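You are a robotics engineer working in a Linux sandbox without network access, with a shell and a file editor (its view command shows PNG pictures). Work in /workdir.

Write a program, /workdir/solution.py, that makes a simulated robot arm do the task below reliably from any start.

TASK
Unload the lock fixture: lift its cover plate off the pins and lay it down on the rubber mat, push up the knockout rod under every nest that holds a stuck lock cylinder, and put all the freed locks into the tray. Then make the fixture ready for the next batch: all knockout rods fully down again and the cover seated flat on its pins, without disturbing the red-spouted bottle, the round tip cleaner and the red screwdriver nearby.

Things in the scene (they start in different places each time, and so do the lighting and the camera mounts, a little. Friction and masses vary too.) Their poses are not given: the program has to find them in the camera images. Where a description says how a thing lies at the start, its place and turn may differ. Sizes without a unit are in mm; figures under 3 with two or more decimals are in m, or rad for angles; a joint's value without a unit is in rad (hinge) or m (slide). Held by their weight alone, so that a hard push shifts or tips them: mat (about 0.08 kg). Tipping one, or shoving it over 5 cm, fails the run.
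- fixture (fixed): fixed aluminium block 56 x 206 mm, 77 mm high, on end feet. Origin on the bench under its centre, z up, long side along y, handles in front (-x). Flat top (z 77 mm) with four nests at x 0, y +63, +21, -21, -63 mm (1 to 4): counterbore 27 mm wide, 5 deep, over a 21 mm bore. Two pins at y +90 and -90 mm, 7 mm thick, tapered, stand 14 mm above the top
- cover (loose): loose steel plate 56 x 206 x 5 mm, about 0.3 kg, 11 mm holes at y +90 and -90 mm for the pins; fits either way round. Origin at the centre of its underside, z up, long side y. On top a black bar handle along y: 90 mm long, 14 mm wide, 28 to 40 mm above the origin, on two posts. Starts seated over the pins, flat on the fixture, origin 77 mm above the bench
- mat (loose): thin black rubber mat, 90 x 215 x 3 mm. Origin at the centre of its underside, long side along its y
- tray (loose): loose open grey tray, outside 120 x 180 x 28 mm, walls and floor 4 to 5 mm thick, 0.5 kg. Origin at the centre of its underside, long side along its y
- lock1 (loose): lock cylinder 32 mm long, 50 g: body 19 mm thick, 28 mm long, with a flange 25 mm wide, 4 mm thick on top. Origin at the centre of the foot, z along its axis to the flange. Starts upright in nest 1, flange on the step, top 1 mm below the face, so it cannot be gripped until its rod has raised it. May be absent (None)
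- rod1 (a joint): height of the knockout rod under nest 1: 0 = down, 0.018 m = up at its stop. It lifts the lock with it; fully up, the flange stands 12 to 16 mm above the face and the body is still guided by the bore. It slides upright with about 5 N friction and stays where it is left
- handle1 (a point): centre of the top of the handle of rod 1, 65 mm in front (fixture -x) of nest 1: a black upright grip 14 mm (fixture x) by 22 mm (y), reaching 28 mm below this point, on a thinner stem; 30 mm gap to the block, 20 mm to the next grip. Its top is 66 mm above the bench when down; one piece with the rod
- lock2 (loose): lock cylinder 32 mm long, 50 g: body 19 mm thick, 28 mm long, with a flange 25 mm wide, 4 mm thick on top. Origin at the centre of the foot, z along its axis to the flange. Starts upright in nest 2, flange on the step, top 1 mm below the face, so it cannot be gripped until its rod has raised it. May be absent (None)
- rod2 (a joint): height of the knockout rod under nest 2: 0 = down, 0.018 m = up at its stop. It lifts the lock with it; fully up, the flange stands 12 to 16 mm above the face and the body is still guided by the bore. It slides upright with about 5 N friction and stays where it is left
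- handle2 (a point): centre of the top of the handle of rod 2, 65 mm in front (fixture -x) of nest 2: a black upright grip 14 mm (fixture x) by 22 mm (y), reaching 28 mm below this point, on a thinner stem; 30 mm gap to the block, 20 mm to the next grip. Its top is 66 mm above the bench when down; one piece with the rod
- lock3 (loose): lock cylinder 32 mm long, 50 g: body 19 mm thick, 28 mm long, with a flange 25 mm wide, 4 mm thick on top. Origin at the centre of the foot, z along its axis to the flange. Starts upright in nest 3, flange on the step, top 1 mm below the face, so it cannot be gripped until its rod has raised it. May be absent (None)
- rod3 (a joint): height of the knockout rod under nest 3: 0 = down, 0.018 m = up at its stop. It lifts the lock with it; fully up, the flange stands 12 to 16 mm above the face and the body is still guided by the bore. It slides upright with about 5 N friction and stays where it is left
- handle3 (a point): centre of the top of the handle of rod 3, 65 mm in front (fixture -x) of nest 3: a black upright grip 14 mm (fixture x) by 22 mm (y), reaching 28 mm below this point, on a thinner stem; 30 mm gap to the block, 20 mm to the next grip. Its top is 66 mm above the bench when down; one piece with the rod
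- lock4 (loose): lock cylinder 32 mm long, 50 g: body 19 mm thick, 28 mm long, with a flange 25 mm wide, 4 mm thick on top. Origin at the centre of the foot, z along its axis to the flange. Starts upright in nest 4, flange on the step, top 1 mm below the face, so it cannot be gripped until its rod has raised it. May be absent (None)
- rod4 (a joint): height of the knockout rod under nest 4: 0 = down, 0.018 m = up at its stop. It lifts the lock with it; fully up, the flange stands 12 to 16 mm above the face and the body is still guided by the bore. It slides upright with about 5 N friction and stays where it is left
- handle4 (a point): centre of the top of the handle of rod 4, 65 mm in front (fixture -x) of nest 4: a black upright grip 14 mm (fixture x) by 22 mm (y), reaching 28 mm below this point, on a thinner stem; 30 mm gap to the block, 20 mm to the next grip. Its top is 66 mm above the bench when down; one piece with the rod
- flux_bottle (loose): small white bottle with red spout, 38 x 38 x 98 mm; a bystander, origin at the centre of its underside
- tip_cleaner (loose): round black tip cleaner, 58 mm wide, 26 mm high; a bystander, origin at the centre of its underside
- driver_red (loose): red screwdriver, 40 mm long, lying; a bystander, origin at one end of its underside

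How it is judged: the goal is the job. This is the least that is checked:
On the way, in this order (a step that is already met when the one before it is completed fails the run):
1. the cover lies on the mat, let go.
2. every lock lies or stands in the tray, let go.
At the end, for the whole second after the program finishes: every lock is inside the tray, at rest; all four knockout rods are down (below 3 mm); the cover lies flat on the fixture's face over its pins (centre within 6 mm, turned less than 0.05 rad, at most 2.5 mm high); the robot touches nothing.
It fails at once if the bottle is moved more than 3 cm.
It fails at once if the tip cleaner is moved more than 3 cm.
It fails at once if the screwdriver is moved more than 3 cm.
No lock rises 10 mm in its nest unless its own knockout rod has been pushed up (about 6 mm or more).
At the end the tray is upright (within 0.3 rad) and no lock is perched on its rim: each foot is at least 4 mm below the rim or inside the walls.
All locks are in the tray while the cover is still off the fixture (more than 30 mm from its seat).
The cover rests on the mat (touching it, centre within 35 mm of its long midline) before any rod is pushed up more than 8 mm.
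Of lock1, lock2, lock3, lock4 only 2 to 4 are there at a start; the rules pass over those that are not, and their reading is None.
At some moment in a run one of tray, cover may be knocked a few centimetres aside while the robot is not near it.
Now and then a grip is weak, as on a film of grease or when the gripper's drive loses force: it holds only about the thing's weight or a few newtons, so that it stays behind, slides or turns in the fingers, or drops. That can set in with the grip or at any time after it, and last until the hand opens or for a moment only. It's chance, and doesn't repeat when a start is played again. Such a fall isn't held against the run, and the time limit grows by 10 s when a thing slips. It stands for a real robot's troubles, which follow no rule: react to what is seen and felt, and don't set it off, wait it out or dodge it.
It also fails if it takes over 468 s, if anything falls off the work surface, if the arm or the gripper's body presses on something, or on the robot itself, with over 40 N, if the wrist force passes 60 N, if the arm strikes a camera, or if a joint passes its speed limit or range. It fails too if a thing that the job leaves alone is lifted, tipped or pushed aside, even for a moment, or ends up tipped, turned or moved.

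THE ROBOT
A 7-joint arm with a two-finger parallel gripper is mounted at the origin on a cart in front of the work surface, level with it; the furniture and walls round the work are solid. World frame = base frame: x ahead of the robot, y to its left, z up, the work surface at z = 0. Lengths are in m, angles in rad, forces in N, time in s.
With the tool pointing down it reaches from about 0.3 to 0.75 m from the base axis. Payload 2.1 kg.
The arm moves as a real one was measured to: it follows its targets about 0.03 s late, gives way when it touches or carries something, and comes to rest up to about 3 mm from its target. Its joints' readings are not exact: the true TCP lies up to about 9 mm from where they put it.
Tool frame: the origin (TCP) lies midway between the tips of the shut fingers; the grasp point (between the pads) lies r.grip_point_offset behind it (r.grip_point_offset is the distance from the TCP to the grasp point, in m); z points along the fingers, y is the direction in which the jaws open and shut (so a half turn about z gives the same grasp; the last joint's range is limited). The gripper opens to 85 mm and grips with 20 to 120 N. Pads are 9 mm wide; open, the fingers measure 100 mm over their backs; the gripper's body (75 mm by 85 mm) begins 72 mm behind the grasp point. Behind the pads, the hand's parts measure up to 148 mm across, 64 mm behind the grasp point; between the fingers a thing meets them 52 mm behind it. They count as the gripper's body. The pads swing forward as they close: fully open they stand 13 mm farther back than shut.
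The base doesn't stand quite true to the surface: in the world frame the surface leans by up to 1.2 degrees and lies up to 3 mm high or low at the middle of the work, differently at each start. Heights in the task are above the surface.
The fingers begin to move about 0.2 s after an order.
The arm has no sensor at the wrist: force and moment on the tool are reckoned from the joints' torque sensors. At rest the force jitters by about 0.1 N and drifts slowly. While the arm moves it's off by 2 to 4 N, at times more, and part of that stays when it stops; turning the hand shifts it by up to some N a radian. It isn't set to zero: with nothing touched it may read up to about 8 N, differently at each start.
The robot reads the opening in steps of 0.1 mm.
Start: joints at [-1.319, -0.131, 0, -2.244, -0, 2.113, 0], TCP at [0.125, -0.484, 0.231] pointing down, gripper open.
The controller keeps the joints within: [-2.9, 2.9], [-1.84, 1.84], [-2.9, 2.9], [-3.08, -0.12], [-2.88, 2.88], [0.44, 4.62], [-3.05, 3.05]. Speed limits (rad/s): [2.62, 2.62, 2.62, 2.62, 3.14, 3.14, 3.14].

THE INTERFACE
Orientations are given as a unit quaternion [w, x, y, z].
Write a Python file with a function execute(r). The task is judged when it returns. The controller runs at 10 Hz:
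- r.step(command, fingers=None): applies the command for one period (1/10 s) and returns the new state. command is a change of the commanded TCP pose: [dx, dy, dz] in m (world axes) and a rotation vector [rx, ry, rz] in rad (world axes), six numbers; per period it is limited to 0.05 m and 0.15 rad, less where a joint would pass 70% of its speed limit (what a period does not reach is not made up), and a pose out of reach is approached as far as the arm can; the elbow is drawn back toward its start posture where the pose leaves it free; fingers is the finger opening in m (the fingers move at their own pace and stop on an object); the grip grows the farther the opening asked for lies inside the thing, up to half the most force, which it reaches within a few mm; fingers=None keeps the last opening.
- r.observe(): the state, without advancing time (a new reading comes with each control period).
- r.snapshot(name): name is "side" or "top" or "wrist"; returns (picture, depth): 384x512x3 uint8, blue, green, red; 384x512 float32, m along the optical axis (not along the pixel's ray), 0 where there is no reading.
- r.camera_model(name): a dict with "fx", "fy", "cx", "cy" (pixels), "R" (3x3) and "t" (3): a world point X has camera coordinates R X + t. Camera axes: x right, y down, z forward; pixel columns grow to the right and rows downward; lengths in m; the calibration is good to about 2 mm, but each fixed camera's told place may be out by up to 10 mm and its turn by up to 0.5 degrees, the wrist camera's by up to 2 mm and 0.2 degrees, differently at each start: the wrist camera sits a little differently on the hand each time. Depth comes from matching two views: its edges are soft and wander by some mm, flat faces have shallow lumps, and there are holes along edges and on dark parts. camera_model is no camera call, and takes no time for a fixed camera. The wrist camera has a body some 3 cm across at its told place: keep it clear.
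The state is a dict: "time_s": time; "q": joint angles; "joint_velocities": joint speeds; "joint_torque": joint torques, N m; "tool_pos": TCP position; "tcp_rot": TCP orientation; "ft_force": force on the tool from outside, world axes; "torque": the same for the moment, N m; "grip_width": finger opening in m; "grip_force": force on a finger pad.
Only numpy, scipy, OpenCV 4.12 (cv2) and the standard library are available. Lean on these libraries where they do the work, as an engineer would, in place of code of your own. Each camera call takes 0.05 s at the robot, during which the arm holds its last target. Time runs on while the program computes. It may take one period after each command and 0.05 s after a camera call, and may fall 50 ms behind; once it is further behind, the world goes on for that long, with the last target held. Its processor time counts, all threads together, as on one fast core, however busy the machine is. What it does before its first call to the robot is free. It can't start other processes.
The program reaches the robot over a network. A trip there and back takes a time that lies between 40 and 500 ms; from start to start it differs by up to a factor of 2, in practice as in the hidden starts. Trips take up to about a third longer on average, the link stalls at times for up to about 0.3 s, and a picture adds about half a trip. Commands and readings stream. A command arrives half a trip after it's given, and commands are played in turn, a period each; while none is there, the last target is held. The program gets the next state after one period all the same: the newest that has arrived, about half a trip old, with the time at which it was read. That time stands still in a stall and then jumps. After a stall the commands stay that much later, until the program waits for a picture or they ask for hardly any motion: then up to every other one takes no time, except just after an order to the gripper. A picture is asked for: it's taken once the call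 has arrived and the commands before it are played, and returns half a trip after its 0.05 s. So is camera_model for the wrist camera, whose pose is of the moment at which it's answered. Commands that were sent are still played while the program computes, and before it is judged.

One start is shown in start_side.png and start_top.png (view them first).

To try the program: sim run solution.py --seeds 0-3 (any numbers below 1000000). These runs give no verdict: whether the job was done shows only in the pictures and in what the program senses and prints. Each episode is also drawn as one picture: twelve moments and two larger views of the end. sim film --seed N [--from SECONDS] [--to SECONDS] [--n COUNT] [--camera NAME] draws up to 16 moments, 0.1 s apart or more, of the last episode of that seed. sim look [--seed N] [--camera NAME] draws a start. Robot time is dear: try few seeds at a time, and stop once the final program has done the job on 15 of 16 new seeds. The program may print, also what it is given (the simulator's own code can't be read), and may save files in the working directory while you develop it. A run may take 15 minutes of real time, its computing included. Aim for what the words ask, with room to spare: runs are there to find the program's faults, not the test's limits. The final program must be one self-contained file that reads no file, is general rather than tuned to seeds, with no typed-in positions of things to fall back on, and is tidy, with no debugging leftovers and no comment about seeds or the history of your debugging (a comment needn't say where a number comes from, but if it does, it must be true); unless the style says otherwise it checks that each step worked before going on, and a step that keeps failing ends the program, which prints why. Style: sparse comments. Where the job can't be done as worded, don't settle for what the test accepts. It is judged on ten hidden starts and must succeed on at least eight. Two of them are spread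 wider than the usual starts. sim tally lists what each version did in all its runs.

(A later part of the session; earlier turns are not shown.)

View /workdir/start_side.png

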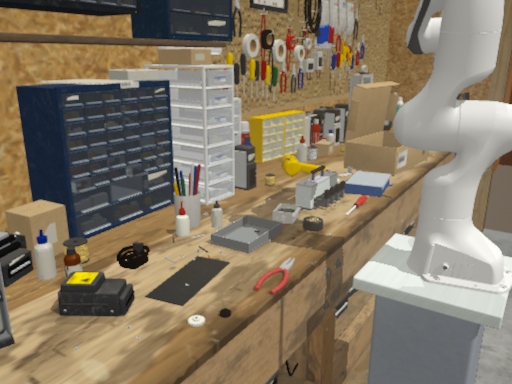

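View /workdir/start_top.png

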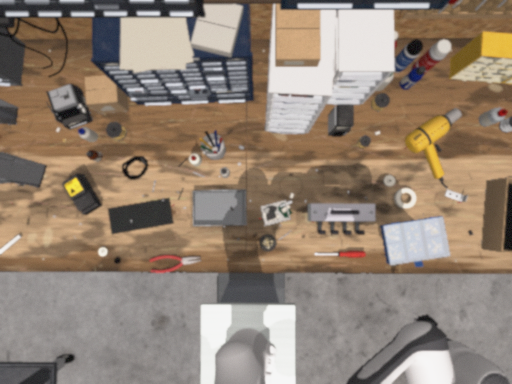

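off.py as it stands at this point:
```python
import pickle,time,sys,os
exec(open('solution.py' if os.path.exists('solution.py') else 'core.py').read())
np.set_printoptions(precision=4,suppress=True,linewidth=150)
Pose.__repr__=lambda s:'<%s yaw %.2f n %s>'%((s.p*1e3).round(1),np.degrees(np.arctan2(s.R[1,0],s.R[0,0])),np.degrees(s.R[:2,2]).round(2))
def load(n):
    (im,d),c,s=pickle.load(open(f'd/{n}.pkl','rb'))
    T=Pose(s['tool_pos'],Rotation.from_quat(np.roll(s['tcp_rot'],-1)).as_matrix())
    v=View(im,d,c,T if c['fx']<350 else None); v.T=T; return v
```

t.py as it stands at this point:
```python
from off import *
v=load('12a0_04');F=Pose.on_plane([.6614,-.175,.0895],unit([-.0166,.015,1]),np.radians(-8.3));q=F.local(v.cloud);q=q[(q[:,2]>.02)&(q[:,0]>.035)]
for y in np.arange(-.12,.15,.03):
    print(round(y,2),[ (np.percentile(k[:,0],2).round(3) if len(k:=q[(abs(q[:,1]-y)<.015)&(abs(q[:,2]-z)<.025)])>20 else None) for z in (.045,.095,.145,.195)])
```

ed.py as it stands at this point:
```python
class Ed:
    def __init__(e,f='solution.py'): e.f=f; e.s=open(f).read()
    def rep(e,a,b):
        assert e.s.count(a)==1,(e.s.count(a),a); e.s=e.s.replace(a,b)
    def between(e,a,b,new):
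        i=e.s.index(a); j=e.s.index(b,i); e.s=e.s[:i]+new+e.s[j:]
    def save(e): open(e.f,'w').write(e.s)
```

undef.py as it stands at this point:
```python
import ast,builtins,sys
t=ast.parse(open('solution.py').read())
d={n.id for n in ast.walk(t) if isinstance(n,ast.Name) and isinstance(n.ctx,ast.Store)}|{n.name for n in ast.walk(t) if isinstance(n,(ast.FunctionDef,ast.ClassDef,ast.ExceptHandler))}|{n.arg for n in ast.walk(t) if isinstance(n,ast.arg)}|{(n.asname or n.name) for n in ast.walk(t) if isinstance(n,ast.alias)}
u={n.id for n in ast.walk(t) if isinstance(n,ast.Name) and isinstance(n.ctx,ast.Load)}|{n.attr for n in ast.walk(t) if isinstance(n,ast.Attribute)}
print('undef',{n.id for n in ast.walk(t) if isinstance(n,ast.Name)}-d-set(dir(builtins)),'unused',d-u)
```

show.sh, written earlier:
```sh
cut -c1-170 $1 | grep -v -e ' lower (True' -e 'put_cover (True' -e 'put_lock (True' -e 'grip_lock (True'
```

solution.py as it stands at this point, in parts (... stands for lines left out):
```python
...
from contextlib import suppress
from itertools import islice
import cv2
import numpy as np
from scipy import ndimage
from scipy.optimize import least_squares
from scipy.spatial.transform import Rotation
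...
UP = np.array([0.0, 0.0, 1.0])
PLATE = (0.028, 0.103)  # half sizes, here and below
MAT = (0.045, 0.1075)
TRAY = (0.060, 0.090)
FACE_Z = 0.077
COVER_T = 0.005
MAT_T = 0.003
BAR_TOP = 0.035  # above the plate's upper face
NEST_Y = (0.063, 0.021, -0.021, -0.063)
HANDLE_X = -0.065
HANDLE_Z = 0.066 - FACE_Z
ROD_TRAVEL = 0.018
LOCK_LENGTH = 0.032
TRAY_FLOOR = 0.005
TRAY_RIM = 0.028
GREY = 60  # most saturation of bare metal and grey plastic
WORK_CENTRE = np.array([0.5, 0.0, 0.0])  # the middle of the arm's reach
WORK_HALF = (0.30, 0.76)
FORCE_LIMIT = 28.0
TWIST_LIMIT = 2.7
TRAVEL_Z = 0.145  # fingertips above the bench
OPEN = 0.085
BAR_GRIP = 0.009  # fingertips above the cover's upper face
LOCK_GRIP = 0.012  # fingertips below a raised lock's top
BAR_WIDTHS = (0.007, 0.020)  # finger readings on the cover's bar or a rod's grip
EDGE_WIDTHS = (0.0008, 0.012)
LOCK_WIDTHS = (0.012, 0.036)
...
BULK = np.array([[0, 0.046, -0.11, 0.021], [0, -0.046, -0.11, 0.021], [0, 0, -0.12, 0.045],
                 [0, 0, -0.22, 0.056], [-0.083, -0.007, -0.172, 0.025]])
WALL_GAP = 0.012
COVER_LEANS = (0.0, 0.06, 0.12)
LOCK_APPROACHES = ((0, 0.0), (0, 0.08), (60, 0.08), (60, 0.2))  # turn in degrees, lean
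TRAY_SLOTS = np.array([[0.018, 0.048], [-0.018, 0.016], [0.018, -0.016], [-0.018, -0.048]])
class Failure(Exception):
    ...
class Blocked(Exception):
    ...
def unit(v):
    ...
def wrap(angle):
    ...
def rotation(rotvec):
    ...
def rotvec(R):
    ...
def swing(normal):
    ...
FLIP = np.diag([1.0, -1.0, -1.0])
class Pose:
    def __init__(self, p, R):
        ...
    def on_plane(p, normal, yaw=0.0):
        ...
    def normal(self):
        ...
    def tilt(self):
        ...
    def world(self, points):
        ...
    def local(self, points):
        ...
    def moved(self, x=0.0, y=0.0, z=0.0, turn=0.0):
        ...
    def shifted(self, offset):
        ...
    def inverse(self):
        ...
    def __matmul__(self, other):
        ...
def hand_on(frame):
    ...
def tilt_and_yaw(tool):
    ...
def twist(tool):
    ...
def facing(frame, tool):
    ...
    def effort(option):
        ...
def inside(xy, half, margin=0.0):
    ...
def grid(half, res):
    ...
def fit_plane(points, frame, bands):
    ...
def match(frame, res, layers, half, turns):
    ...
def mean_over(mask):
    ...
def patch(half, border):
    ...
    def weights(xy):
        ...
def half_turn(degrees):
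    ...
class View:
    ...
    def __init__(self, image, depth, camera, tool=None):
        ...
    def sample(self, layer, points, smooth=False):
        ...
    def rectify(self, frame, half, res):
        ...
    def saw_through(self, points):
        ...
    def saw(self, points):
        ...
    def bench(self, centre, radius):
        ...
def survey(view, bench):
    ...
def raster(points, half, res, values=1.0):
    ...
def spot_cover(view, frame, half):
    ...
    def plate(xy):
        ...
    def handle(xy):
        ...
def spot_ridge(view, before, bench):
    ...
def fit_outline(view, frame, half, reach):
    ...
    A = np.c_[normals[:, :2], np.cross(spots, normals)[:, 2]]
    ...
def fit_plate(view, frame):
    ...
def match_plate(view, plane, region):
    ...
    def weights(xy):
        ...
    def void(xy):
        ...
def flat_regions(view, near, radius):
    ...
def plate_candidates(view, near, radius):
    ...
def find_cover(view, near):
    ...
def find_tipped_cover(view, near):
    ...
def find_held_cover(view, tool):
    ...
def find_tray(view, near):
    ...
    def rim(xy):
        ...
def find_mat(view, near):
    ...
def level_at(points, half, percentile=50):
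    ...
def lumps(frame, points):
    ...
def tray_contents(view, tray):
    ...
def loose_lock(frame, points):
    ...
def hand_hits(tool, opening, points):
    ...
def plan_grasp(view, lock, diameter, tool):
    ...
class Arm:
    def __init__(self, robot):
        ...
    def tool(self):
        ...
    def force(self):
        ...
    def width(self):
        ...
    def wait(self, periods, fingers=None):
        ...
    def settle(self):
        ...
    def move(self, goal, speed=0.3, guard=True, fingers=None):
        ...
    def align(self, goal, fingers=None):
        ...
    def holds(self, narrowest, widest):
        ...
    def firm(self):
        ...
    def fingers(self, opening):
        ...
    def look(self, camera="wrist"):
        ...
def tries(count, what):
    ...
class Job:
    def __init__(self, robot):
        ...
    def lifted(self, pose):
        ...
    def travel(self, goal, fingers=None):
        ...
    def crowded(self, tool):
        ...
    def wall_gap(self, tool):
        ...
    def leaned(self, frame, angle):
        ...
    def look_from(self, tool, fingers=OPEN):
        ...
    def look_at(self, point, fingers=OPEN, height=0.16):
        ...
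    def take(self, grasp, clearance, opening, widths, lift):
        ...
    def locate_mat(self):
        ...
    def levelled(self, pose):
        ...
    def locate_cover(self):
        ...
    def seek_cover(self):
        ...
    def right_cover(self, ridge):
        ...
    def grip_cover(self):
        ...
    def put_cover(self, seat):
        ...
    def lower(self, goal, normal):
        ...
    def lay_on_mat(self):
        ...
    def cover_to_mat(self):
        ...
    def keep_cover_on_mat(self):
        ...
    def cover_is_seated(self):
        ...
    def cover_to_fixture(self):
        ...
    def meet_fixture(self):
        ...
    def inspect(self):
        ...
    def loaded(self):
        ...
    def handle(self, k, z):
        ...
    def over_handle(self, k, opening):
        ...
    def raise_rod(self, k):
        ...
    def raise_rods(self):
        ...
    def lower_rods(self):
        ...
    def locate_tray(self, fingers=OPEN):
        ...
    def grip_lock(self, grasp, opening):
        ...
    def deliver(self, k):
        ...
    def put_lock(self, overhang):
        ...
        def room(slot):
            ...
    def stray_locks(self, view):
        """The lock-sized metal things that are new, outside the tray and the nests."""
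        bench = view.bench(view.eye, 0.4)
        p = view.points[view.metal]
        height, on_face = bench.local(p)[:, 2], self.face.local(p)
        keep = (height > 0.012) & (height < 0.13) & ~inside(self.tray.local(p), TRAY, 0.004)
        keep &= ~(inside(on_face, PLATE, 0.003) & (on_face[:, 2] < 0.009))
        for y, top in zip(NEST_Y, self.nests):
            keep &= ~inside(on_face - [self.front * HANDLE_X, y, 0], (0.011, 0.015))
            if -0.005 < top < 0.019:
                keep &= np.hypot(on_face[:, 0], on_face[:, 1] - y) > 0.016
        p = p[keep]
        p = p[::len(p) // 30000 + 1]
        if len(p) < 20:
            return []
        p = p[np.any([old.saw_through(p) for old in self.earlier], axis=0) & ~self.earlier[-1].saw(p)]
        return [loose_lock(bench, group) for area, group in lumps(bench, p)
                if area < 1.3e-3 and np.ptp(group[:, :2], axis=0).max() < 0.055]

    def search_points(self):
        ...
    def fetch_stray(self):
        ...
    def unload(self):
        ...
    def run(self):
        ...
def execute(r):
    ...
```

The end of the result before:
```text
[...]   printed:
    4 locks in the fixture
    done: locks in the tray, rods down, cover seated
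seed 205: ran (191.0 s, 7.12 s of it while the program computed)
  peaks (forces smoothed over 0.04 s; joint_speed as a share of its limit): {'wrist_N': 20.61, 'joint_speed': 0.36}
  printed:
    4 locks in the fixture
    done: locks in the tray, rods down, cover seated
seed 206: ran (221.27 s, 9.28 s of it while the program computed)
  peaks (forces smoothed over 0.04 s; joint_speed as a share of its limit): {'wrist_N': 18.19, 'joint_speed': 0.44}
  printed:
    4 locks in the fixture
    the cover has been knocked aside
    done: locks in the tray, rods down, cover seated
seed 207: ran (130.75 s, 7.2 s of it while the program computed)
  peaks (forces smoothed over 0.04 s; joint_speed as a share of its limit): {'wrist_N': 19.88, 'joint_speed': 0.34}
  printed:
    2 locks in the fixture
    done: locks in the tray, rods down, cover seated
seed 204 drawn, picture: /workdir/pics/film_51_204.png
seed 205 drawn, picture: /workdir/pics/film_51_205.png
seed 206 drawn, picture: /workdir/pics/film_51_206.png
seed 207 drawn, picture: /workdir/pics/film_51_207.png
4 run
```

```bash
cd /workdir; cat > ends.py <<'E'
import cv2,glob,sys,numpy as np
T=[]
for s in sys.argv[1:]:
    f=sorted(glob.glob(f'pics/film_*_{s}.png'))[-1];i=cv2.imread(f)
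    t=np.hstack([i[675:1025,100:450],cv2.resize(i[810:1010,660:1060],(700,350),interpolation=cv2.INTER_CUBIC)]);cv2.putText(t,s,(360,25),0,.9,(0,255,255),2);T.append(t)
cv2.imwrite('m.png',np.vstack([np.hstack(T[i:i+2]) for i in range(0,len(T),2)]))
E
python3 ends.py 200 201 202 203 204 205 206 207
```

View /workdir/m.png

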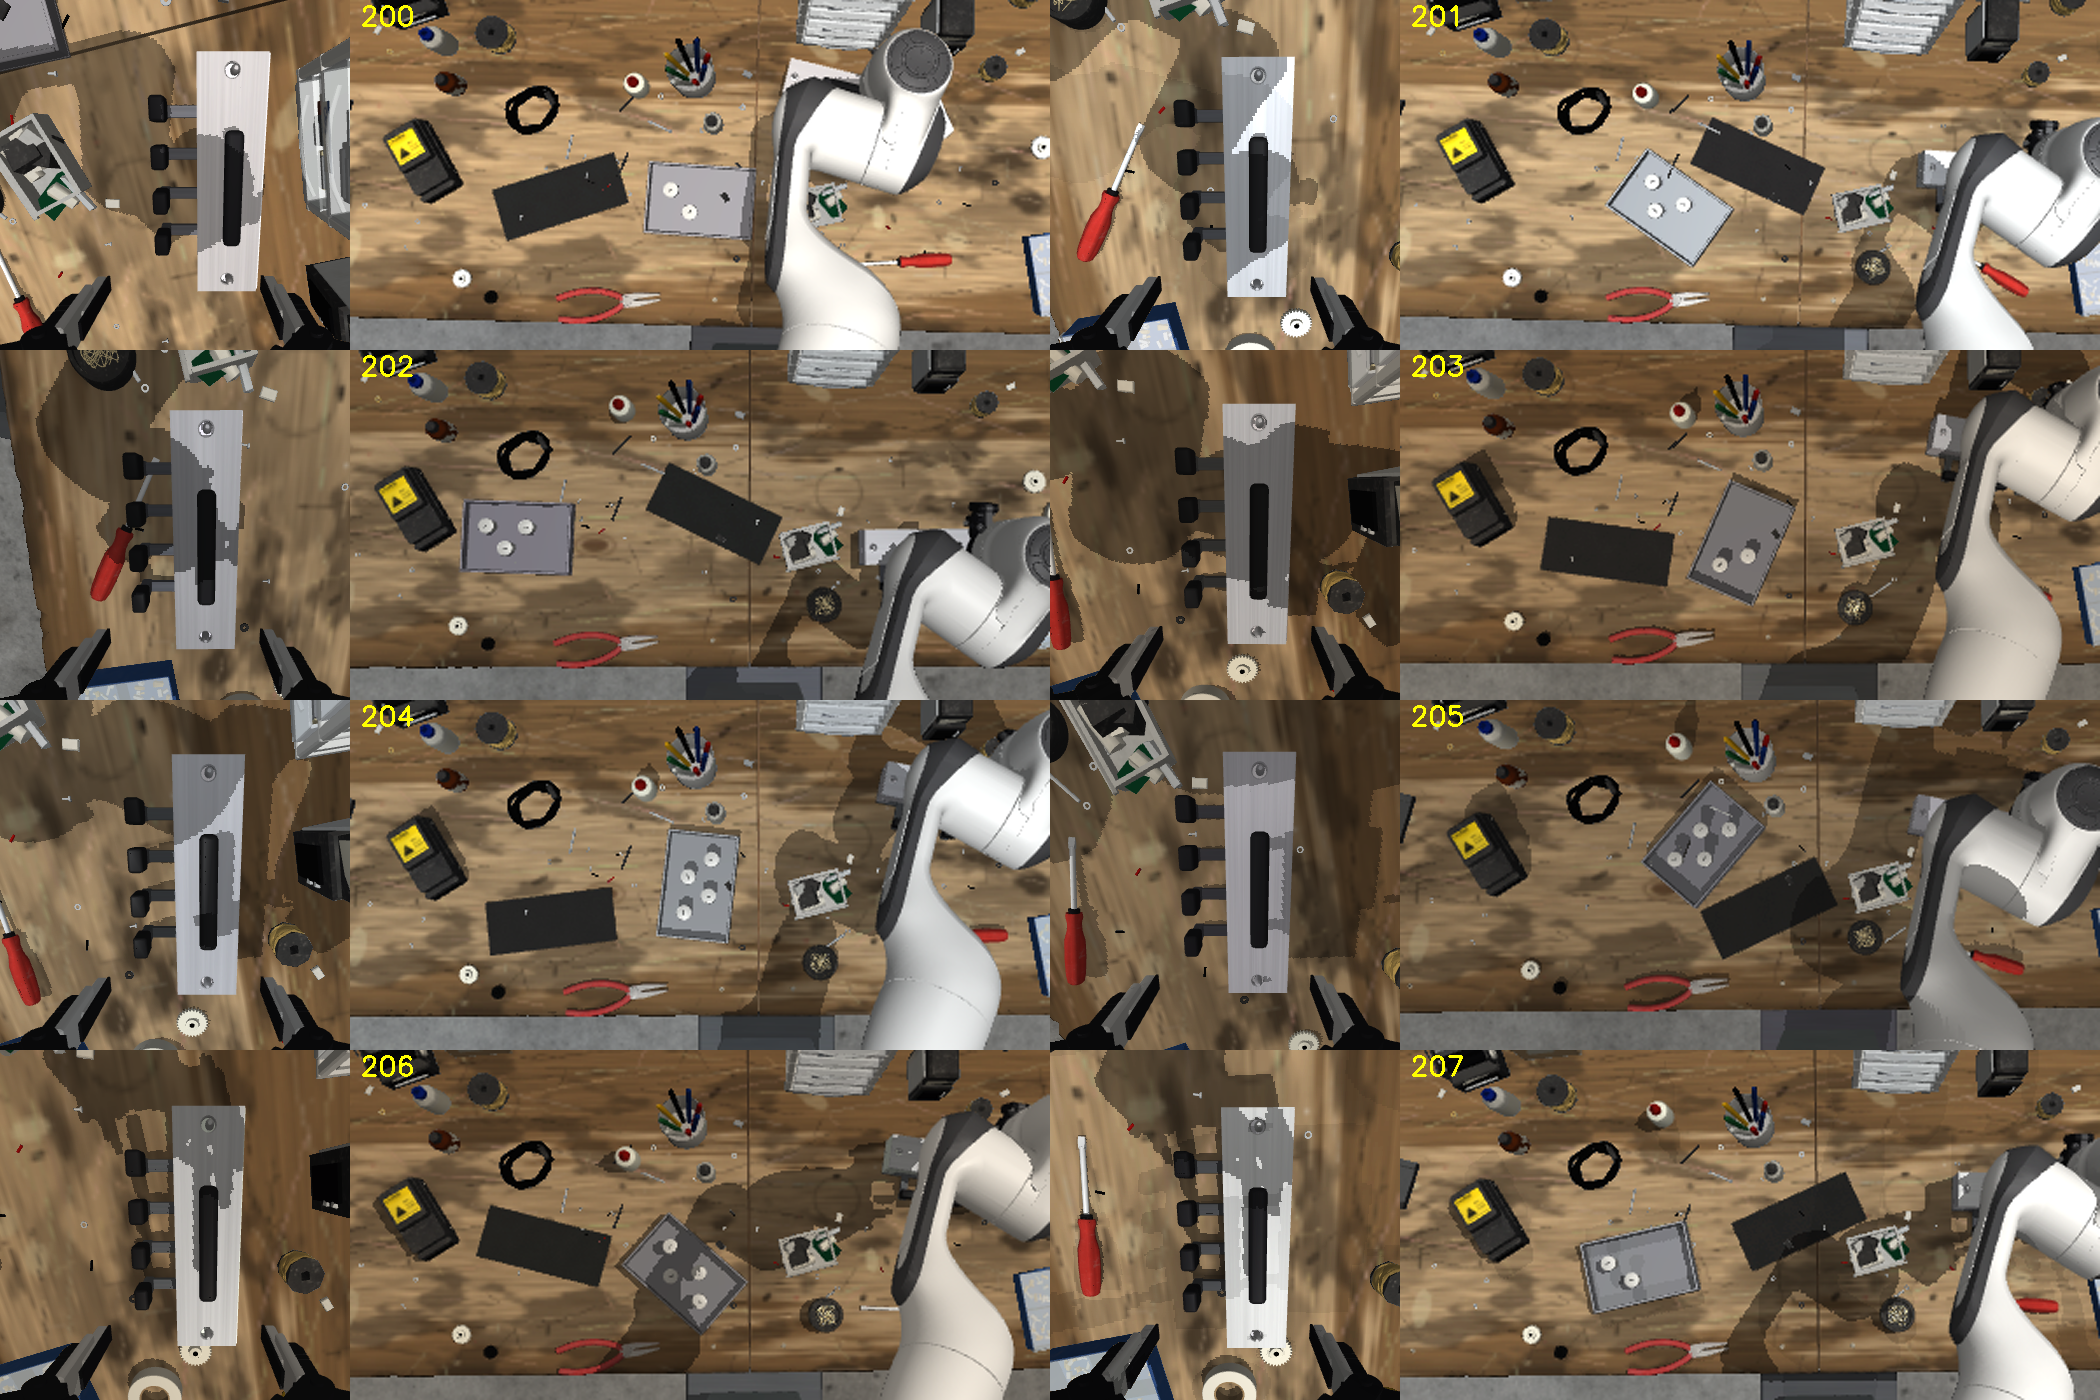

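```bash
cd /workdir; cat > t.py <<'E'
from off import *
import glob
for t,s,k in (('2d64',119,29),('7048',117,26),('12a0',109,23)):
    f=cv2.imread(sorted(glob.glob(f'pics/film_*_{s}.png'))[0])[675:,:600];v=load(f'{t}_{k}')
    print(s,np.percentile(f.max(2)[:280],[10,50,90]),np.percentile(v.image.max(2)[:240],[10,50,90]))
f=cv2.imread('pics/film_47_203.png')[675:,:600];print(np.percentile(f.max(2)[:280],[10,50,90]),f[170,290],f[250,290])
for n in ['2d64_06','7048_06','12a0_09','0962_06','a5ad_06','16f7_06','dd23_06','0ced_06','5f7c_06','ba81_06','a458_06','8b74_06']:
    (im,d),c,s=pickle.load(open(f'd/{n}.pkl','rb'));v=load(n);near=v.T.world([-.04,0,.14]);C=find_cover(v,near);q=C.local(v.points);V=v.hsv[...,2]
    bar=inside(q,(.005,.04))&(abs(q[...,2]-.035)<.003);pl=inside(q,PLATE,-.004)&(abs(q[...,2])<.002)&~inside(q,(.012,.06))
    ok=[find_cover(View(np.uint8(im*g),d,c,v.T),near) is not None for g in (.6,.45)]
    print(n,'bar',np.percentile(V[bar],[10,50,95]),'plate',np.percentile(V[pl],[5,50]),'S',np.percentile(v.hsv[...,1][pl],95),'img',np.median(V[v.valid]),ok)
E
python3 t.py
```

```text
119 [ 56. 117. 157.] [ 86. 142. 198.]
117 [ 80. 111. 140.] [ 75. 151. 194.]
109 [ 56. 118. 158.] [ 97. 151. 199.]
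[ 46.  89. 158.] [ 98  99 102] [173 175 179]
2d64_06 bar [49. 58. 68.] plate [137. 231.] S 13.0 img 134.0 [True, True]
7048_06 bar [43. 50. 62.] plate [159. 217.] S 3.0 img 151.0 [True, True]
12a0_09 bar [ 54.4  84.  112. ] plate [167. 251.] S 11.0 img 155.0 [True, True]
0962_06 bar [45.   52.   56.85] plate [150. 221.] S 9.0 img 147.0 [True, True]
a5ad_06 bar [51. 60. 76.] plate [120. 231.] S 6.0 img 153.0 [True, True]
16f7_06 bar [48.   51.   75.55] plate [120. 216.] S 10.0 img 136.0 [True, True]
dd23_06 bar [28. 50. 64.] plate [152. 211.] S 10.0 img 134.0 [True, True]
0ced_06 bar [50. 68. 75.] plate [140. 212.] S 14.0 img 152.0 [True, True]
5f7c_06 bar [30. 43. 74.] plate [115. 163.] S 2.0 img 146.0 [True, True]
ba81_06 bar [41. 45. 50.] plate [193. 206.] S 3.0 img 142.0 [True, True]
a458_06 bar [61. 65. 75.] plate [134. 204.] S 7.0 img 151.0 [True, True]
8b74_06 bar [40. 46. 58.] plate [178. 192.] S 11.0 img 164.0 [True, True]
```

```bash
cd /workdir; cat > t.py <<'E'
from off import *
import glob
for t in ['2d64','7048','12a0','0962','a5ad','16f7','dd23','0ced','5f7c','ba81','a458','8b74']:
    J=Job.__new__(Job);E=[load(f'{t}_0{i}') for i in (1,2,3,4)];J.earlier=E;J.front=1;J.nests=np.zeros(4)
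    S=survey(v:=load(t+'_00'),v.bench(WORK_CENTRE,.6));J.face=find_cover(E[3],S['fixture'].p).moved(z=-.005);out=[]
    for f in sorted(glob.glob(f'd/{t}_*.pkl'))[6:]:
        v=load(f[2:-4])
        if v.camera['fx']>350 or v.T.p[1]<-.12 and t not in('16f7',): continue
        J.tray=find_tray(v,S['tray'].p) or S['tray']
        if v.T.p[1]<-.3: continue
        for l,_ in J.stray_locks(v):
            if not inside(J.face.local(l.p),(.08,.08)): out.append((f[7:9],(l.p*1e3).round().tolist(),int(v.sample(v.hsv,l.p[None,None])[0,0,2])))
    print(t,out[:9])
E
python3 t.py
```

```text
2d64 [('13', [426.0, 30.0, 56.0], 122)]
7048 []
12a0 []
0962 [('06', [440.0, 119.0, 45.0], 57), ('21', [440.0, 121.0, 45.0], 53)]
Traceback (most recent call last):
  File "/workdir/t.py", line 9, in <module>
    J.tray=find_tray(v,S['tray'].p) or S['tray']
           ~~~~~~~~~^^^^^^^^^^^^^^^
  File "<string>", line 462, in find_tray
  File "<string>", line 261, in bench
off.Failure: the bench is not in the picture
```

```bash
cd /workdir; python3 - <<'E'
from ed import Ed
e=Ed()
e.rep('''        return [loose_lock(bench, group) for area, group in lumps(bench, p)
                if area < 1.3e-3 and np.ptp(group[:, :2], axis=0).max() < 0.055]
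''','''
        def bright(group):  # unlike a sunlit piece of the cover's bar
            return np.median(view.sample(view.hsv, bench.world(group)[None])[0, :, 2]) > 90

        return [loose_lock(bench, group) for area, group in lumps(bench, p)
                if area < 1.3e-3 and np.ptp(group[:, :2], axis=0).max() < 0.055 and bright(group)]
''')
e.save()
E
sed -i "s/J.tray=find_tray(v,S\['tray'\].p) or S\['tray'\]/J.tray=(np.linalg.norm(v.T.p-S['tray'].p)<.35 and find_tray(v,S['tray'].p)) or S['tray']/; s/'dd23','0ced','5f7c','ba81','a458','8b74'\]:/'dd23','0ced','5f7c','ba81','8b74']:/; s/\[6:\]:/[6:36]:/" t.py; python3 t.py; python3 undef.py
```

```text
2d64 [('13', [426.0, 30.0, 56.0], 122)]
7048 []
12a0 []
0962 []
a5ad [('06', [500.0, 90.0, 50.0], 55)]
16f7 [('19', [496.0, -176.0, 28.0], 213), ('21', [425.0, 38.0, 30.0], 124), ('22', [426.0, 38.0, 30.0], 125), ('25', [507.0, -193.0, 38.0], 210), ('26', [507.0, -193.0, 38.0], 212), ('27', [507.0, -193.0, 38.0], 211), ('28', [425.0, 37.0, 29.0], 124), ('34', [426.0, 34.0, 30.0], 213), ('35', [426.0, 35.0, 30.0], 217)]
dd23 []
0ced []
5f7c [('14', [560.0, -34.0, 31.0], 208), ('18', [565.0, -31.0, 35.0], 157), ('30', [373.0, -251.0, 44.0], 199), ('30', [472.0, -137.0, 52.0], 203)]
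ba81 []
8b74 []
undef set() unused {None, '__matmul__', '__init__', 'execute', '_'}
```

```bash
cd /workdir; python3 - <<'E'
from ed import Ed
e=Ed()
e.rep('''            return np.median(view.sample(view.hsv, bench.world(group)[None])[0, :, 2]) > 90
''','''            top = group[group[:, 2] > np.percentile(group[:, 2], 90) - 0.004]
            return np.percentile(view.sample(view.hsv, bench.world(top)[None])[0, :, 2], 30) > 85
''')
e.save()
E
python3 t.py | cut -c1-400; md5sum solution.py; sim run solution.py --seeds 300-303; sim run solution.py --seeds 304-307;  python3 ends.py 300 301 302 303 304 305 306 307
```

View /workdir/m.png

```text
2d64 [('13', [426.0, 30.0, 56.0], 122)]
7048 []
12a0 []
0962 []
a5ad []
16f7 [('19', [496.0, -176.0, 28.0], 213), ('21', [425.0, 38.0, 30.0], 124), ('22', [426.0, 38.0, 30.0], 125), ('25', [507.0, -193.0, 38.0], 210), ('26', [507.0, -193.0, 38.0], 212), ('27', [507.0, -193.0, 38.0], 211), ('28', [425.0, 37.0, 29.0], 124), ('34', [426.0, 34.0, 30.0], 213), ('35', [426.0, 35.0, 30.0], 217)]
dd23 []
0ced []
5f7c [('14', [560.0, -34.0, 31.0], 208), ('18', [565.0, -31.0, 35.0], 157), ('30', [373.0, -251.0, 44.0], 199), ('30', [472.0, -137.0, 52.0], 203)]
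ba81 []
8b74 []
259948f6d88e5bd5078c12afffeccc50  solution.py
seed 300: ran (139.07 s, 6.21 s of it while the program computed)
  peaks (forces smoothed over 0.04 s; joint_speed as a share of its limit): {'wrist_N': 18.19, 'joint_speed': 0.38}
  printed:
    2 locks in the fixture
    the grip did not hold: opening 24 mm, 4 N
    done: locks in the tray, rods down, cover seated
seed 301: ran (129.39 s, 5.63 s of it while the program computed)
  peaks (forces smoothed over 0.04 s; joint_speed as a share of its limit): {'wrist_N': 17.64, 'joint_speed': 0.39}
  printed:
    2 locks in the fixture
    done: locks in the tray, rods down, cover seated
seed 302: ran (146.32 s, 7.8 s of it while the program computed)
  peaks (forces smoothed over 0.04 s; joint_speed as a share of its limit): {'wrist_N': 18.55, 'joint_speed': 0.36}
  printed:
    3 locks in the fixture
    done: locks in the tray, rods down, cover seated
seed 303: ran (160.62 s, 7.02 s of it while the program computed)
  peaks (forces smoothed over 0.04 s; joint_speed as a share of its limit): {'wrist_N': 16.98, 'joint_speed': 0.35}
  printed:
    3 locks in the fixture
    done: locks in the tray, rods down, cover seated
seed 300 drawn, picture: /workdir/pics/film_55_300.png
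seed 301 drawn, picture: /workdir/pics/film_55_301.png
seed 302 drawn, picture: /workdir/pics/film_55_302.png
seed 303 drawn, picture: /workdir/pics/film_55_303.png
4 run
seed 304: ran (157.44 s, 6.7 s of it while the program computed)
  peaks (forces smoothed over 0.04 s; joint_speed as a share of its limit): {'wrist_N': 21.4, 'joint_speed': 0.37}
  printed:
    3 locks in the fixture
    done: locks in the tray, rods down, cover seated
seed 305: ran (186.17 s, 7.17 s of it while the program computed)
  peaks (forces smoothed over 0.04 s; joint_speed as a share of its limit): {'wrist_N': 19.95, 'joint_speed': 0.36}
  printed:
    4 locks in the fixture
    the grip did not hold: opening 25 mm, 1 N
    done: locks in the tray, rods down, cover seated
seed 306: ran (122.16 s, 6.47 s of it while the program computed)
  peaks (forces smoothed over 0.04 s; joint_speed as a share of its limit): {'wrist_N': 17.38, 'joint_speed': 0.39}
  printed:
    2 locks in the fixture
    done: locks in the tray, rods down, cover seated
seed 307: ran (147.32 s, 7.88 s of it while the program computed)
  peaks (forces smoothed over 0.04 s; joint_speed as a share of its limit): {'wrist_N': 17.93, 'joint_speed': 0.39}
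  printed:
    3 locks in the fixture
    done: locks in the tray, rods down, cover seated
seed 304 drawn, picture: /workdir/pics/film_59_304.png
seed 305 drawn, picture: /workdir/pics/film_59_305.png
seed 306 drawn, picture: /workdir/pics/film_59_306.png
seed 307 drawn, picture: /workdir/pics/film_59_307.png
4 run
```

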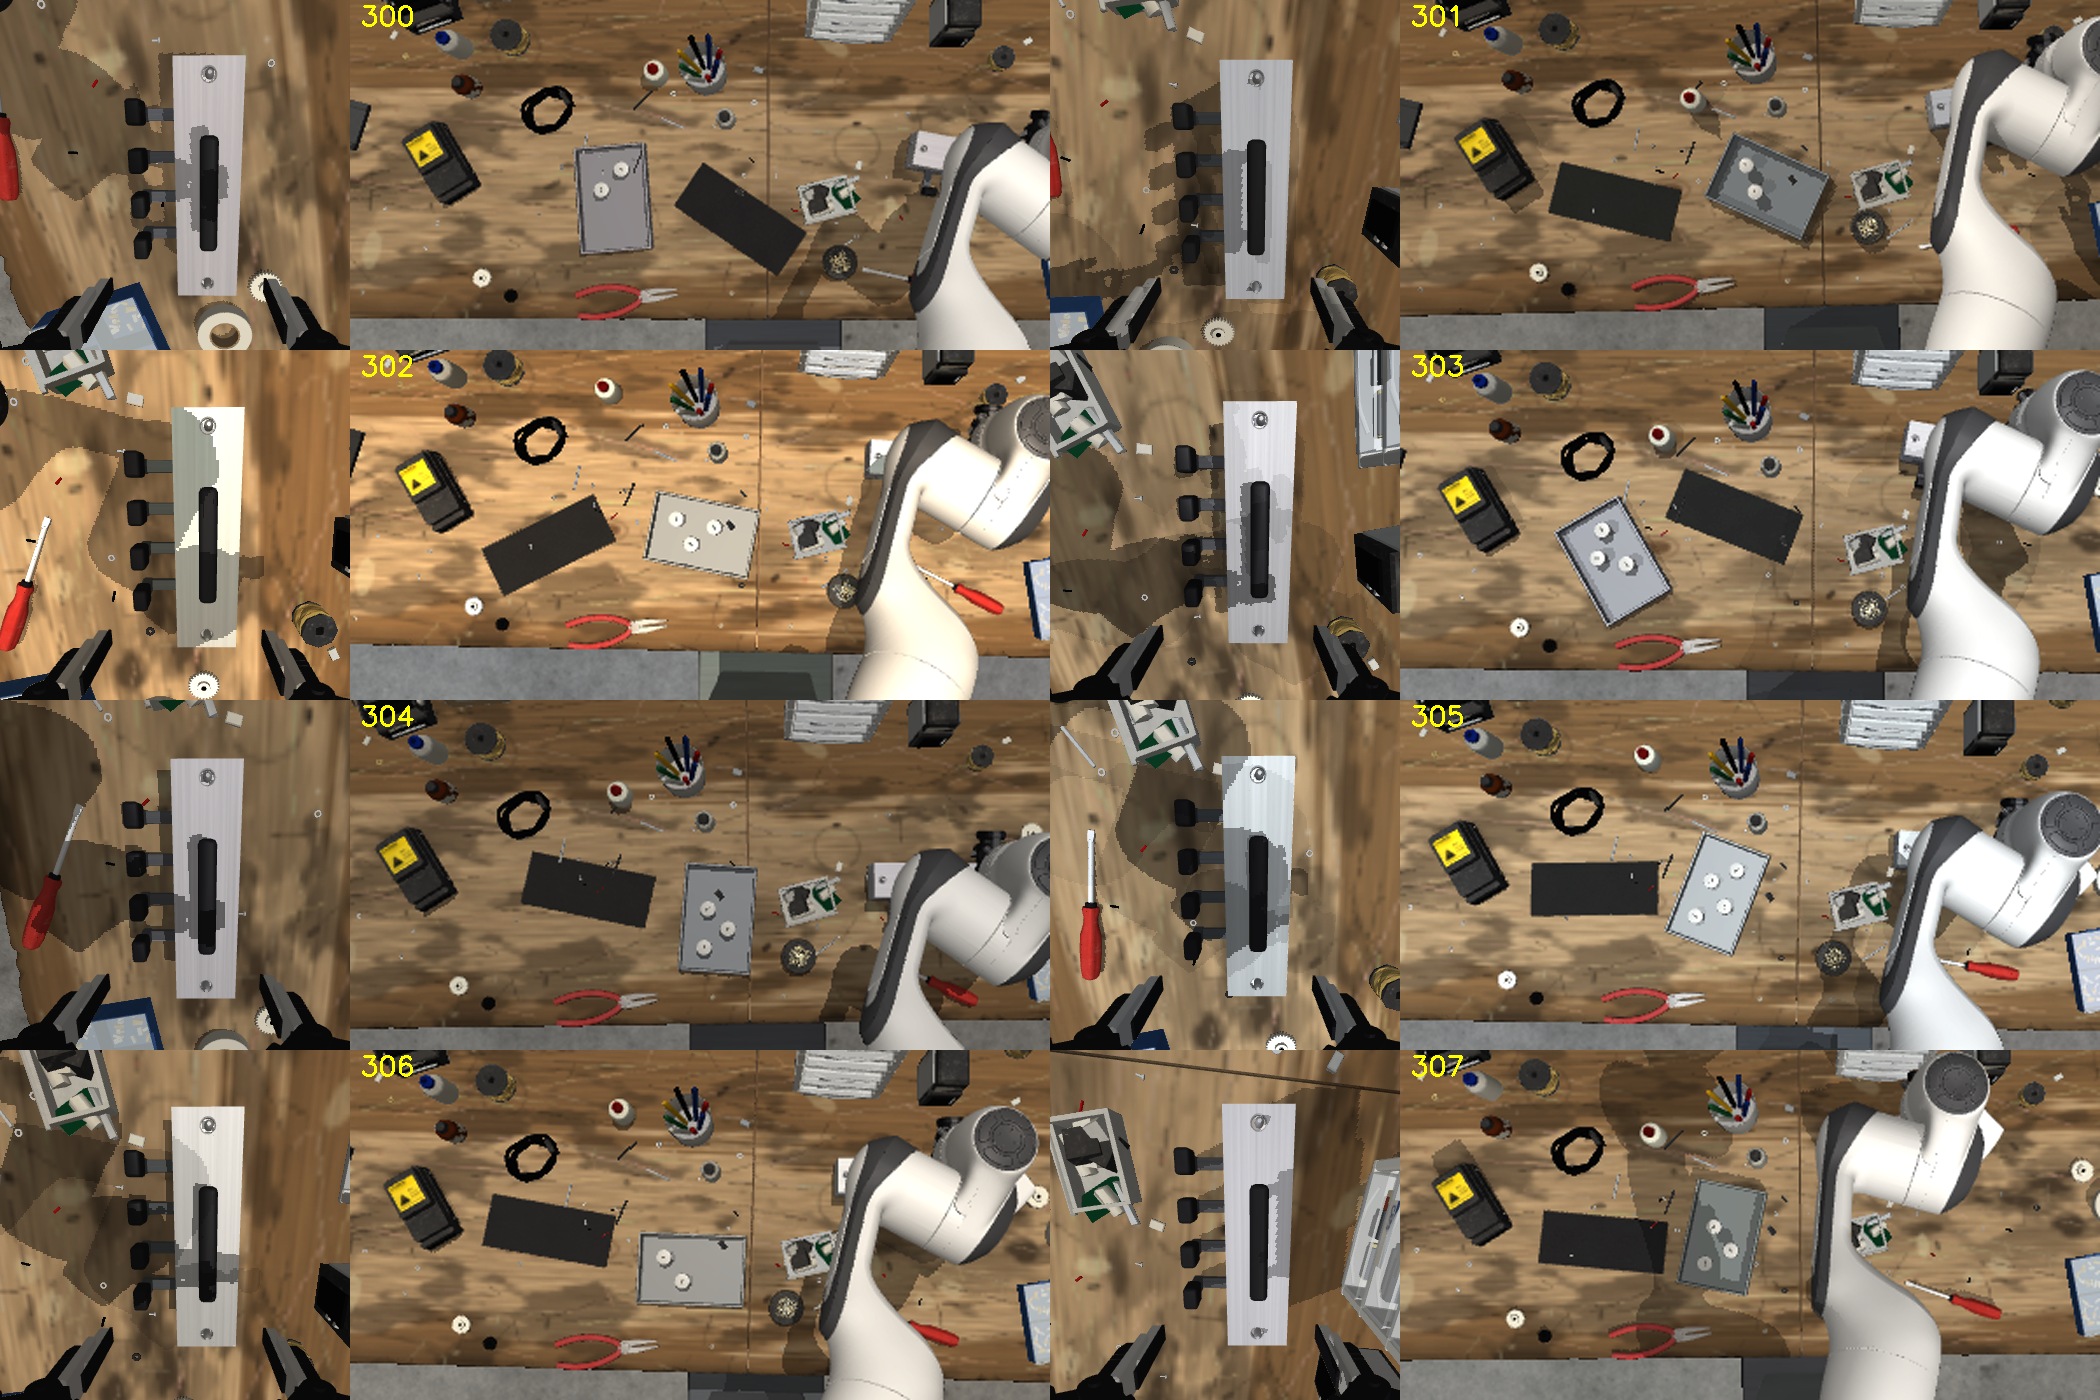

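```bash
cd /workdir; sim run solution.py --seeds 308-311; sim run solution.py --seeds 312-315;  python3 ends.py 308 309 310 311 312 313 314 315; sim tally | tail -8; grep -n '#' solution.py | grep -v -- '---'
```

View /workdir/m.png

```text
seed 308: ran (149.67 s, 7.47 s of it while the program computed)
  peaks (forces smoothed over 0.04 s; joint_speed as a share of its limit): {'wrist_N': 19.56, 'joint_speed': 0.41}
  printed:
    3 locks in the fixture
    done: locks in the tray, rods down, cover seated
seed 309: ran (183.93 s, 8.13 s of it while the program computed)
  peaks (forces smoothed over 0.04 s; joint_speed as a share of its limit): {'wrist_N': 19.88, 'joint_speed': 0.34}
  printed:
    4 locks in the fixture
    done: locks in the tray, rods down, cover seated
seed 310: ran (121.68 s, 6.12 s of it while the program computed)
  peaks (forces smoothed over 0.04 s; joint_speed as a share of its limit): {'wrist_N': 21.63, 'joint_speed': 0.38}
  printed:
    2 locks in the fixture
    done: locks in the tray, rods down, cover seated
seed 311: ran (131.03 s, 6.87 s of it while the program computed)
  peaks (forces smoothed over 0.04 s; joint_speed as a share of its limit): {'wrist_N': 21.1, 'joint_speed': 0.32}
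  printed:
    2 locks in the fixture
    done: locks in the tray, rods down, cover seated
seed 308 drawn, picture: /workdir/pics/film_63_308.png
seed 309 drawn, picture: /workdir/pics/film_63_309.png
seed 310 drawn, picture: /workdir/pics/film_63_310.png
seed 311 drawn, picture: /workdir/pics/film_63_311.png
4 run
seed 312: ran (193.02 s, 7.2 s of it while the program computed)
  peaks (forces smoothed over 0.04 s; joint_speed as a share of its limit): {'wrist_N': 16.34, 'joint_speed': 0.41}
  printed:
    the grip did not hold: opening 12 mm, 41 N
    3 locks in the fixture
    the grip did not hold: opening 25 mm, 1 N
    done: locks in the tray, rods down, cover seated
seed 313: ran (195.55 s, 8.57 s of it while the program computed)
  peaks (forces smoothed over 0.04 s; joint_speed as a share of its limit): {'wrist_N': 19.67, 'joint_speed': 0.35}
  printed:
    the grip did not hold: opening 12 mm, 35 N
    4 locks in the fixture
    the cover has been knocked aside
    done: locks in the tray, rods down, cover seated
seed 314: ran (146.32 s, 6.78 s of it while the program computed)
  peaks (forces smoothed over 0.04 s; joint_speed as a share of its limit): {'wrist_N': 18.16, 'joint_speed': 0.38}
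  printed:
    2 locks in the fixture
    the cover has been knocked aside
    done: locks in the tray, rods down, cover seated
seed 315: ran (152.62 s, 6.58 s of it while the program computed)
  peaks (forces smoothed over 0.04 s; joint_speed as a share of its limit): {'wrist_N': 17.7, 'joint_speed': 0.33}
  printed:
    3 locks in the fixture
    done: locks in the tray, rods down, cover seated
seed 312 drawn, picture: /workdir/pics/film_67_312.png
seed 313 drawn, picture: /workdir/pics/film_67_313.png
seed 314 drawn, picture: /workdir/pics/film_67_314.png
seed 315 drawn, picture: /workdir/pics/film_67_315.png
4 run
version 12, i1.py: 1 runs, on seeds 3; peak wrist force 12 N, highest fall 61 mm, largest shift of a thing to be left alone 0 mm
version 13, probe.py: 20 runs, on seeds 100-119; peak wrist force 0 N, highest fall 0 mm, largest shift of a thing to be left alone 0 mm
version 14, dev.py: 4 runs, on seeds 105,109,115,117; peak wrist force 19 N, highest fall 10 mm, largest shift of a thing to be left alone 0 mm
version 15, dev.py: 1 runs, on seeds 119; peak wrist force 18 N, highest fall 1 mm, largest shift of a thing to be left alone 0 mm
version 16, dev2.py: 1 runs, on seeds 113; peak wrist force 18 N, highest fall 1 mm, largest shift of a thing to be left alone 0 mm
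version 17, dev2.py: 1 runs, on seeds 113; peak wrist force 5 N, highest fall 0 mm, largest shift of a thing to be left alone 0 mm
version 18, solution.py: 8 runs, on seeds 200-207; peak wrist force 23 N, highest fall 1 mm, largest shift of a thing to be left alone 0 mm
version 19, solution.py as it stands: 16 runs, on seeds 300-315; peak wrist force 22 N, highest fall 1 mm, largest shift of a thing to be left alone 0 mm
15:PLATE = (0.028, 0.103)  # half sizes, here and below
21:BAR_TOP = 0.035  # above the plate's upper face
30:GREY = 60  # most saturation of bare metal and grey plastic
31:WORK_CENTRE = np.array([0.5, 0.0, 0.0])  # the middle of the arm's reach
36:TRAVEL_Z = 0.145  # fingertips above the bench
38:BAR_GRIP = 0.009  # fingertips above the cover's upper face
39:LOCK_GRIP = 0.012  # fingertips below a raised lock's top
40:BAR_WIDTHS = (0.007, 0.020)  # finger readings on the cover's bar or a rod's grip
43:# The bulky parts of hand, wrist and camera as balls in the tool frame: x, y, z, radius.
48:LOCK_APPROACHES = ((0, 0.0), (0, 0.08), (60, 0.08), (60, 0.2))  # turn in degrees, lean
578:        self.robot.camera_model("wrist")  # answered only once all commands have been played
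656:        self.earlier = []  # wrist views from before any lock was freed
672:            middle = (start.p + end.p) / 2  # a large turn is made near the base, away from the furniture
1029:        def bright(group):  # unlike a sunlit piece of the cover's bar
1078:                if self.placed >= total:  # all were set down in the tray and none is outside: they lie in a heap
```

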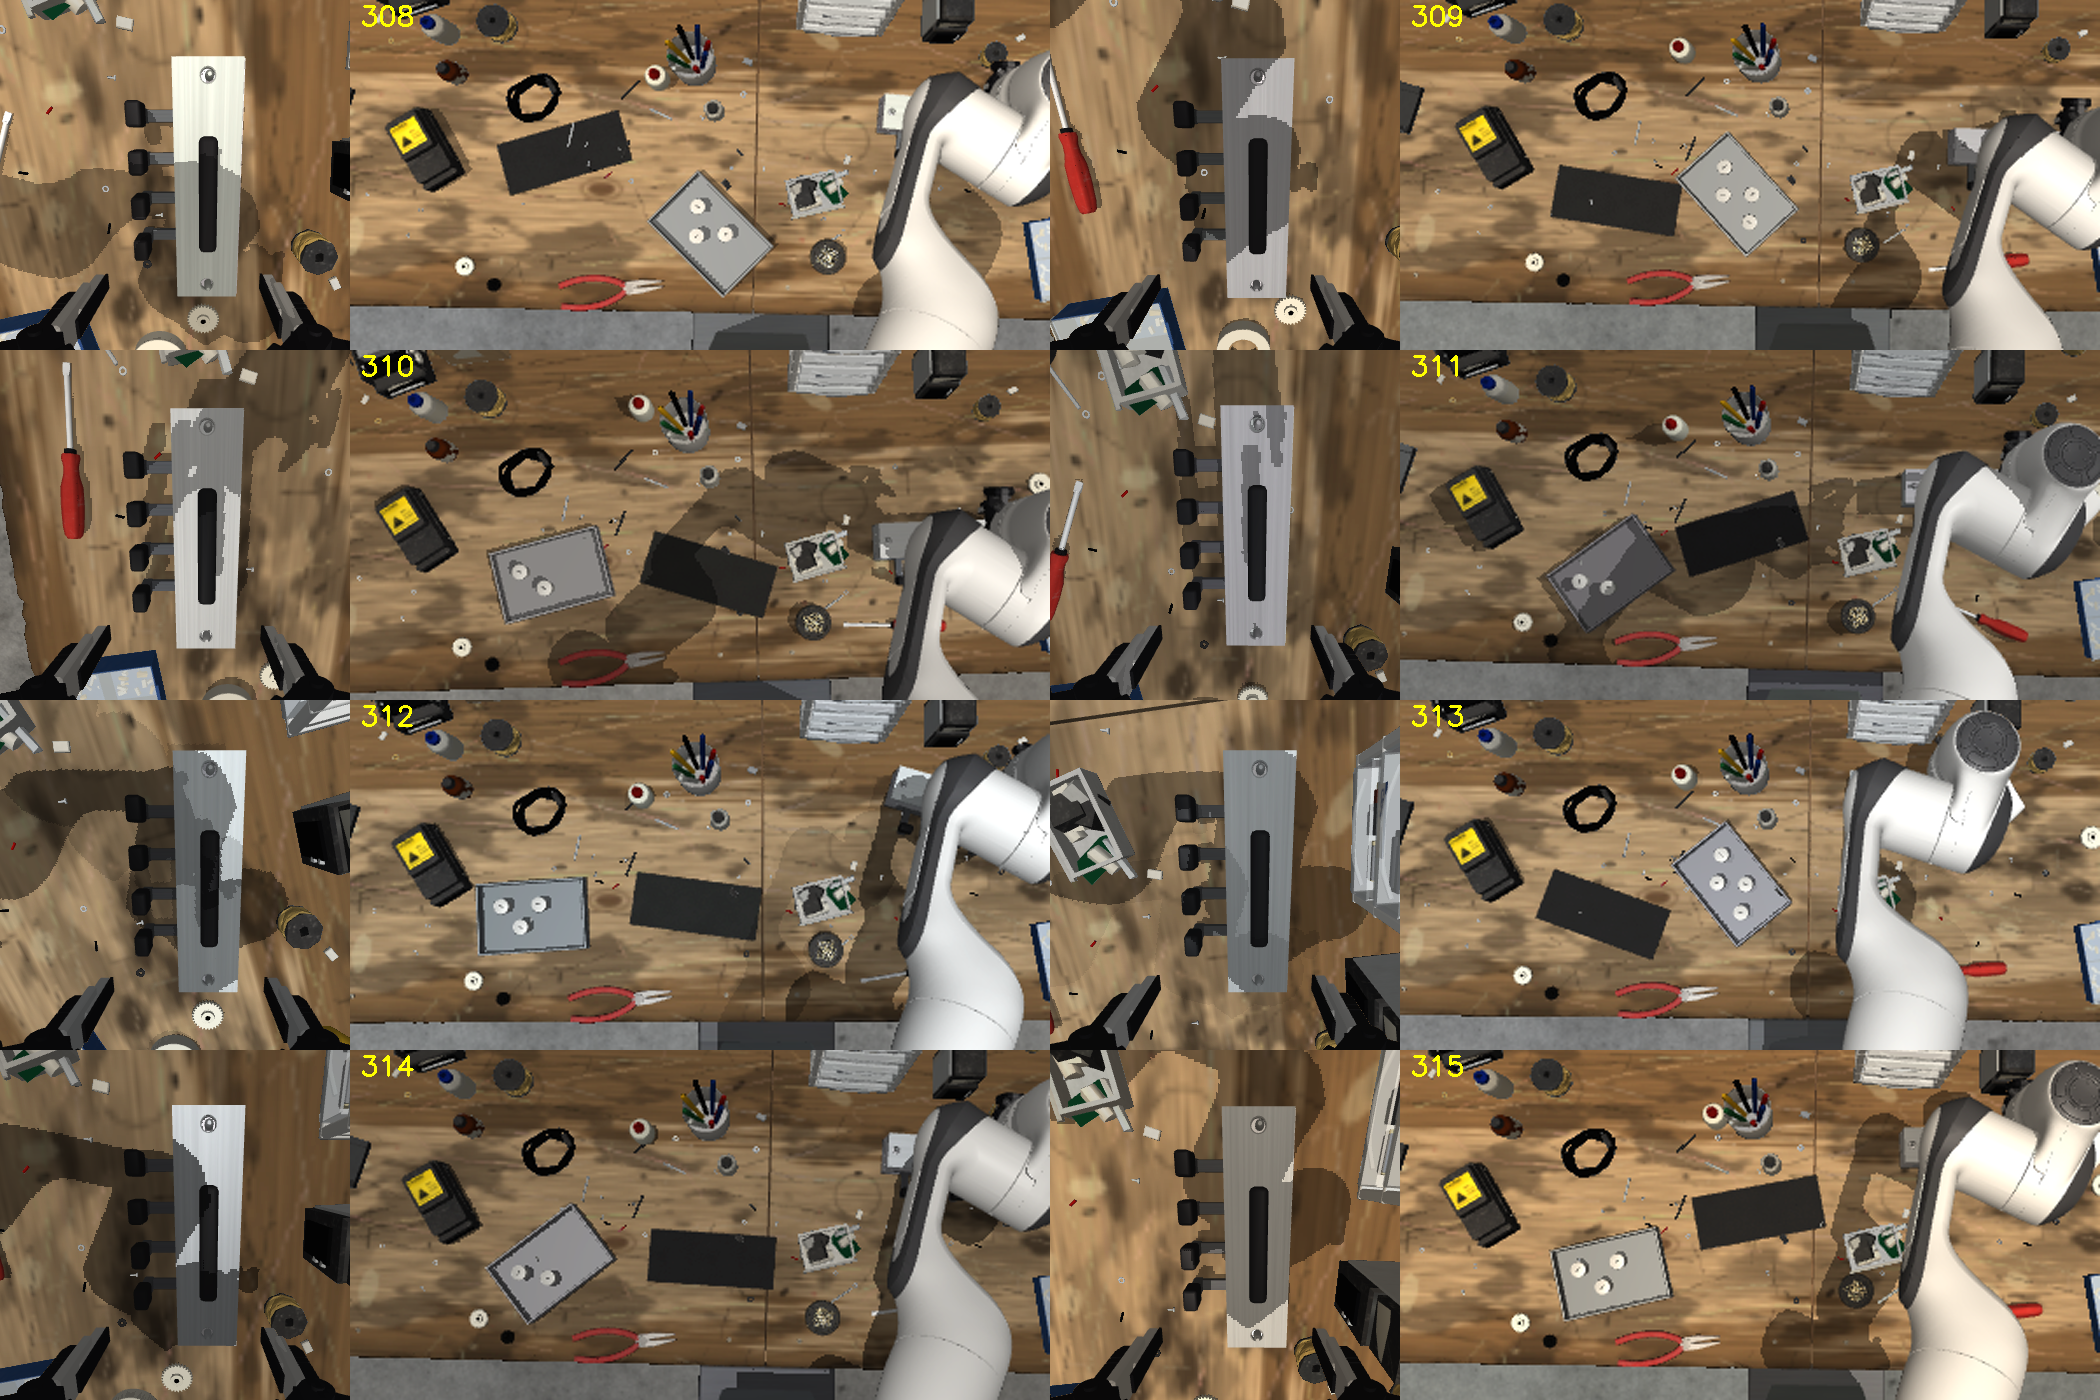

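```bash
cd /workdir; sim tally | head -12; md5sum solution.py; mkdir -p dev_scraps; mv base0.py core.py dbg.py dev*.py ed*.py ends.py i1.py i2.py inj.py log1.txt m.png mont.py off.py probe.py show.sh t*.py tags.txt undef.py v.py d dev_scraps/; rm -rf __pycache__; ls
```

```text
versions 1-7: 11 runs
version 8, i2.py: 1 runs, on seeds 7; peak wrist force 21 N, highest fall 54 mm, largest shift of a thing to be left alone 0 mm
version 9, i1.py: 1 runs, on seeds 3; peak wrist force 37 N, highest fall 52 mm, largest shift of a thing to be left alone 0 mm
version 10, i2.py: 1 runs, on seeds 0; peak wrist force 24 N, highest fall 105 mm, largest shift of a thing to be left alone 0 mm
version 11, i1.py: 1 runs, on seeds 3; peak wrist force 2 N, highest fall 0 mm, largest shift of a thing to be left alone 0 mm
version 12, i1.py: 1 runs, on seeds 3; peak wrist force 12 N, highest fall 61 mm, largest shift of a thing to be left alone 0 mm
version 13, probe.py: 20 runs, on seeds 100-119; peak wrist force 0 N, highest fall 0 mm, largest shift of a thing to be left alone 0 mm
version 14, dev.py: 4 runs, on seeds 105,109,115,117; peak wrist force 19 N, highest fall 10 mm, largest shift of a thing to be left alone 0 mm
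version 15, dev.py: 1 runs, on seeds 119; peak wrist force 18 N, highest fall 1 mm, largest shift of a thing to be left alone 0 mm
version 16, dev2.py: 1 runs, on seeds 113; peak wrist force 18 N, highest fall 1 mm, largest shift of a thing to be left alone 0 mm
version 17, dev2.py: 1 runs, on seeds 113; peak wrist force 5 N, highest fall 0 mm, largest shift of a thing to be left alone 0 mm
version 18, solution.py: 8 runs, on seeds 200-207; peak wrist force 23 N, highest fall 1 mm, largest shift of a thing to be left alone 0 mm
259948f6d88e5bd5078c12afffeccc50  solution.py
dev_scraps
pics
solution.py
start_side.png
start_top.png
```

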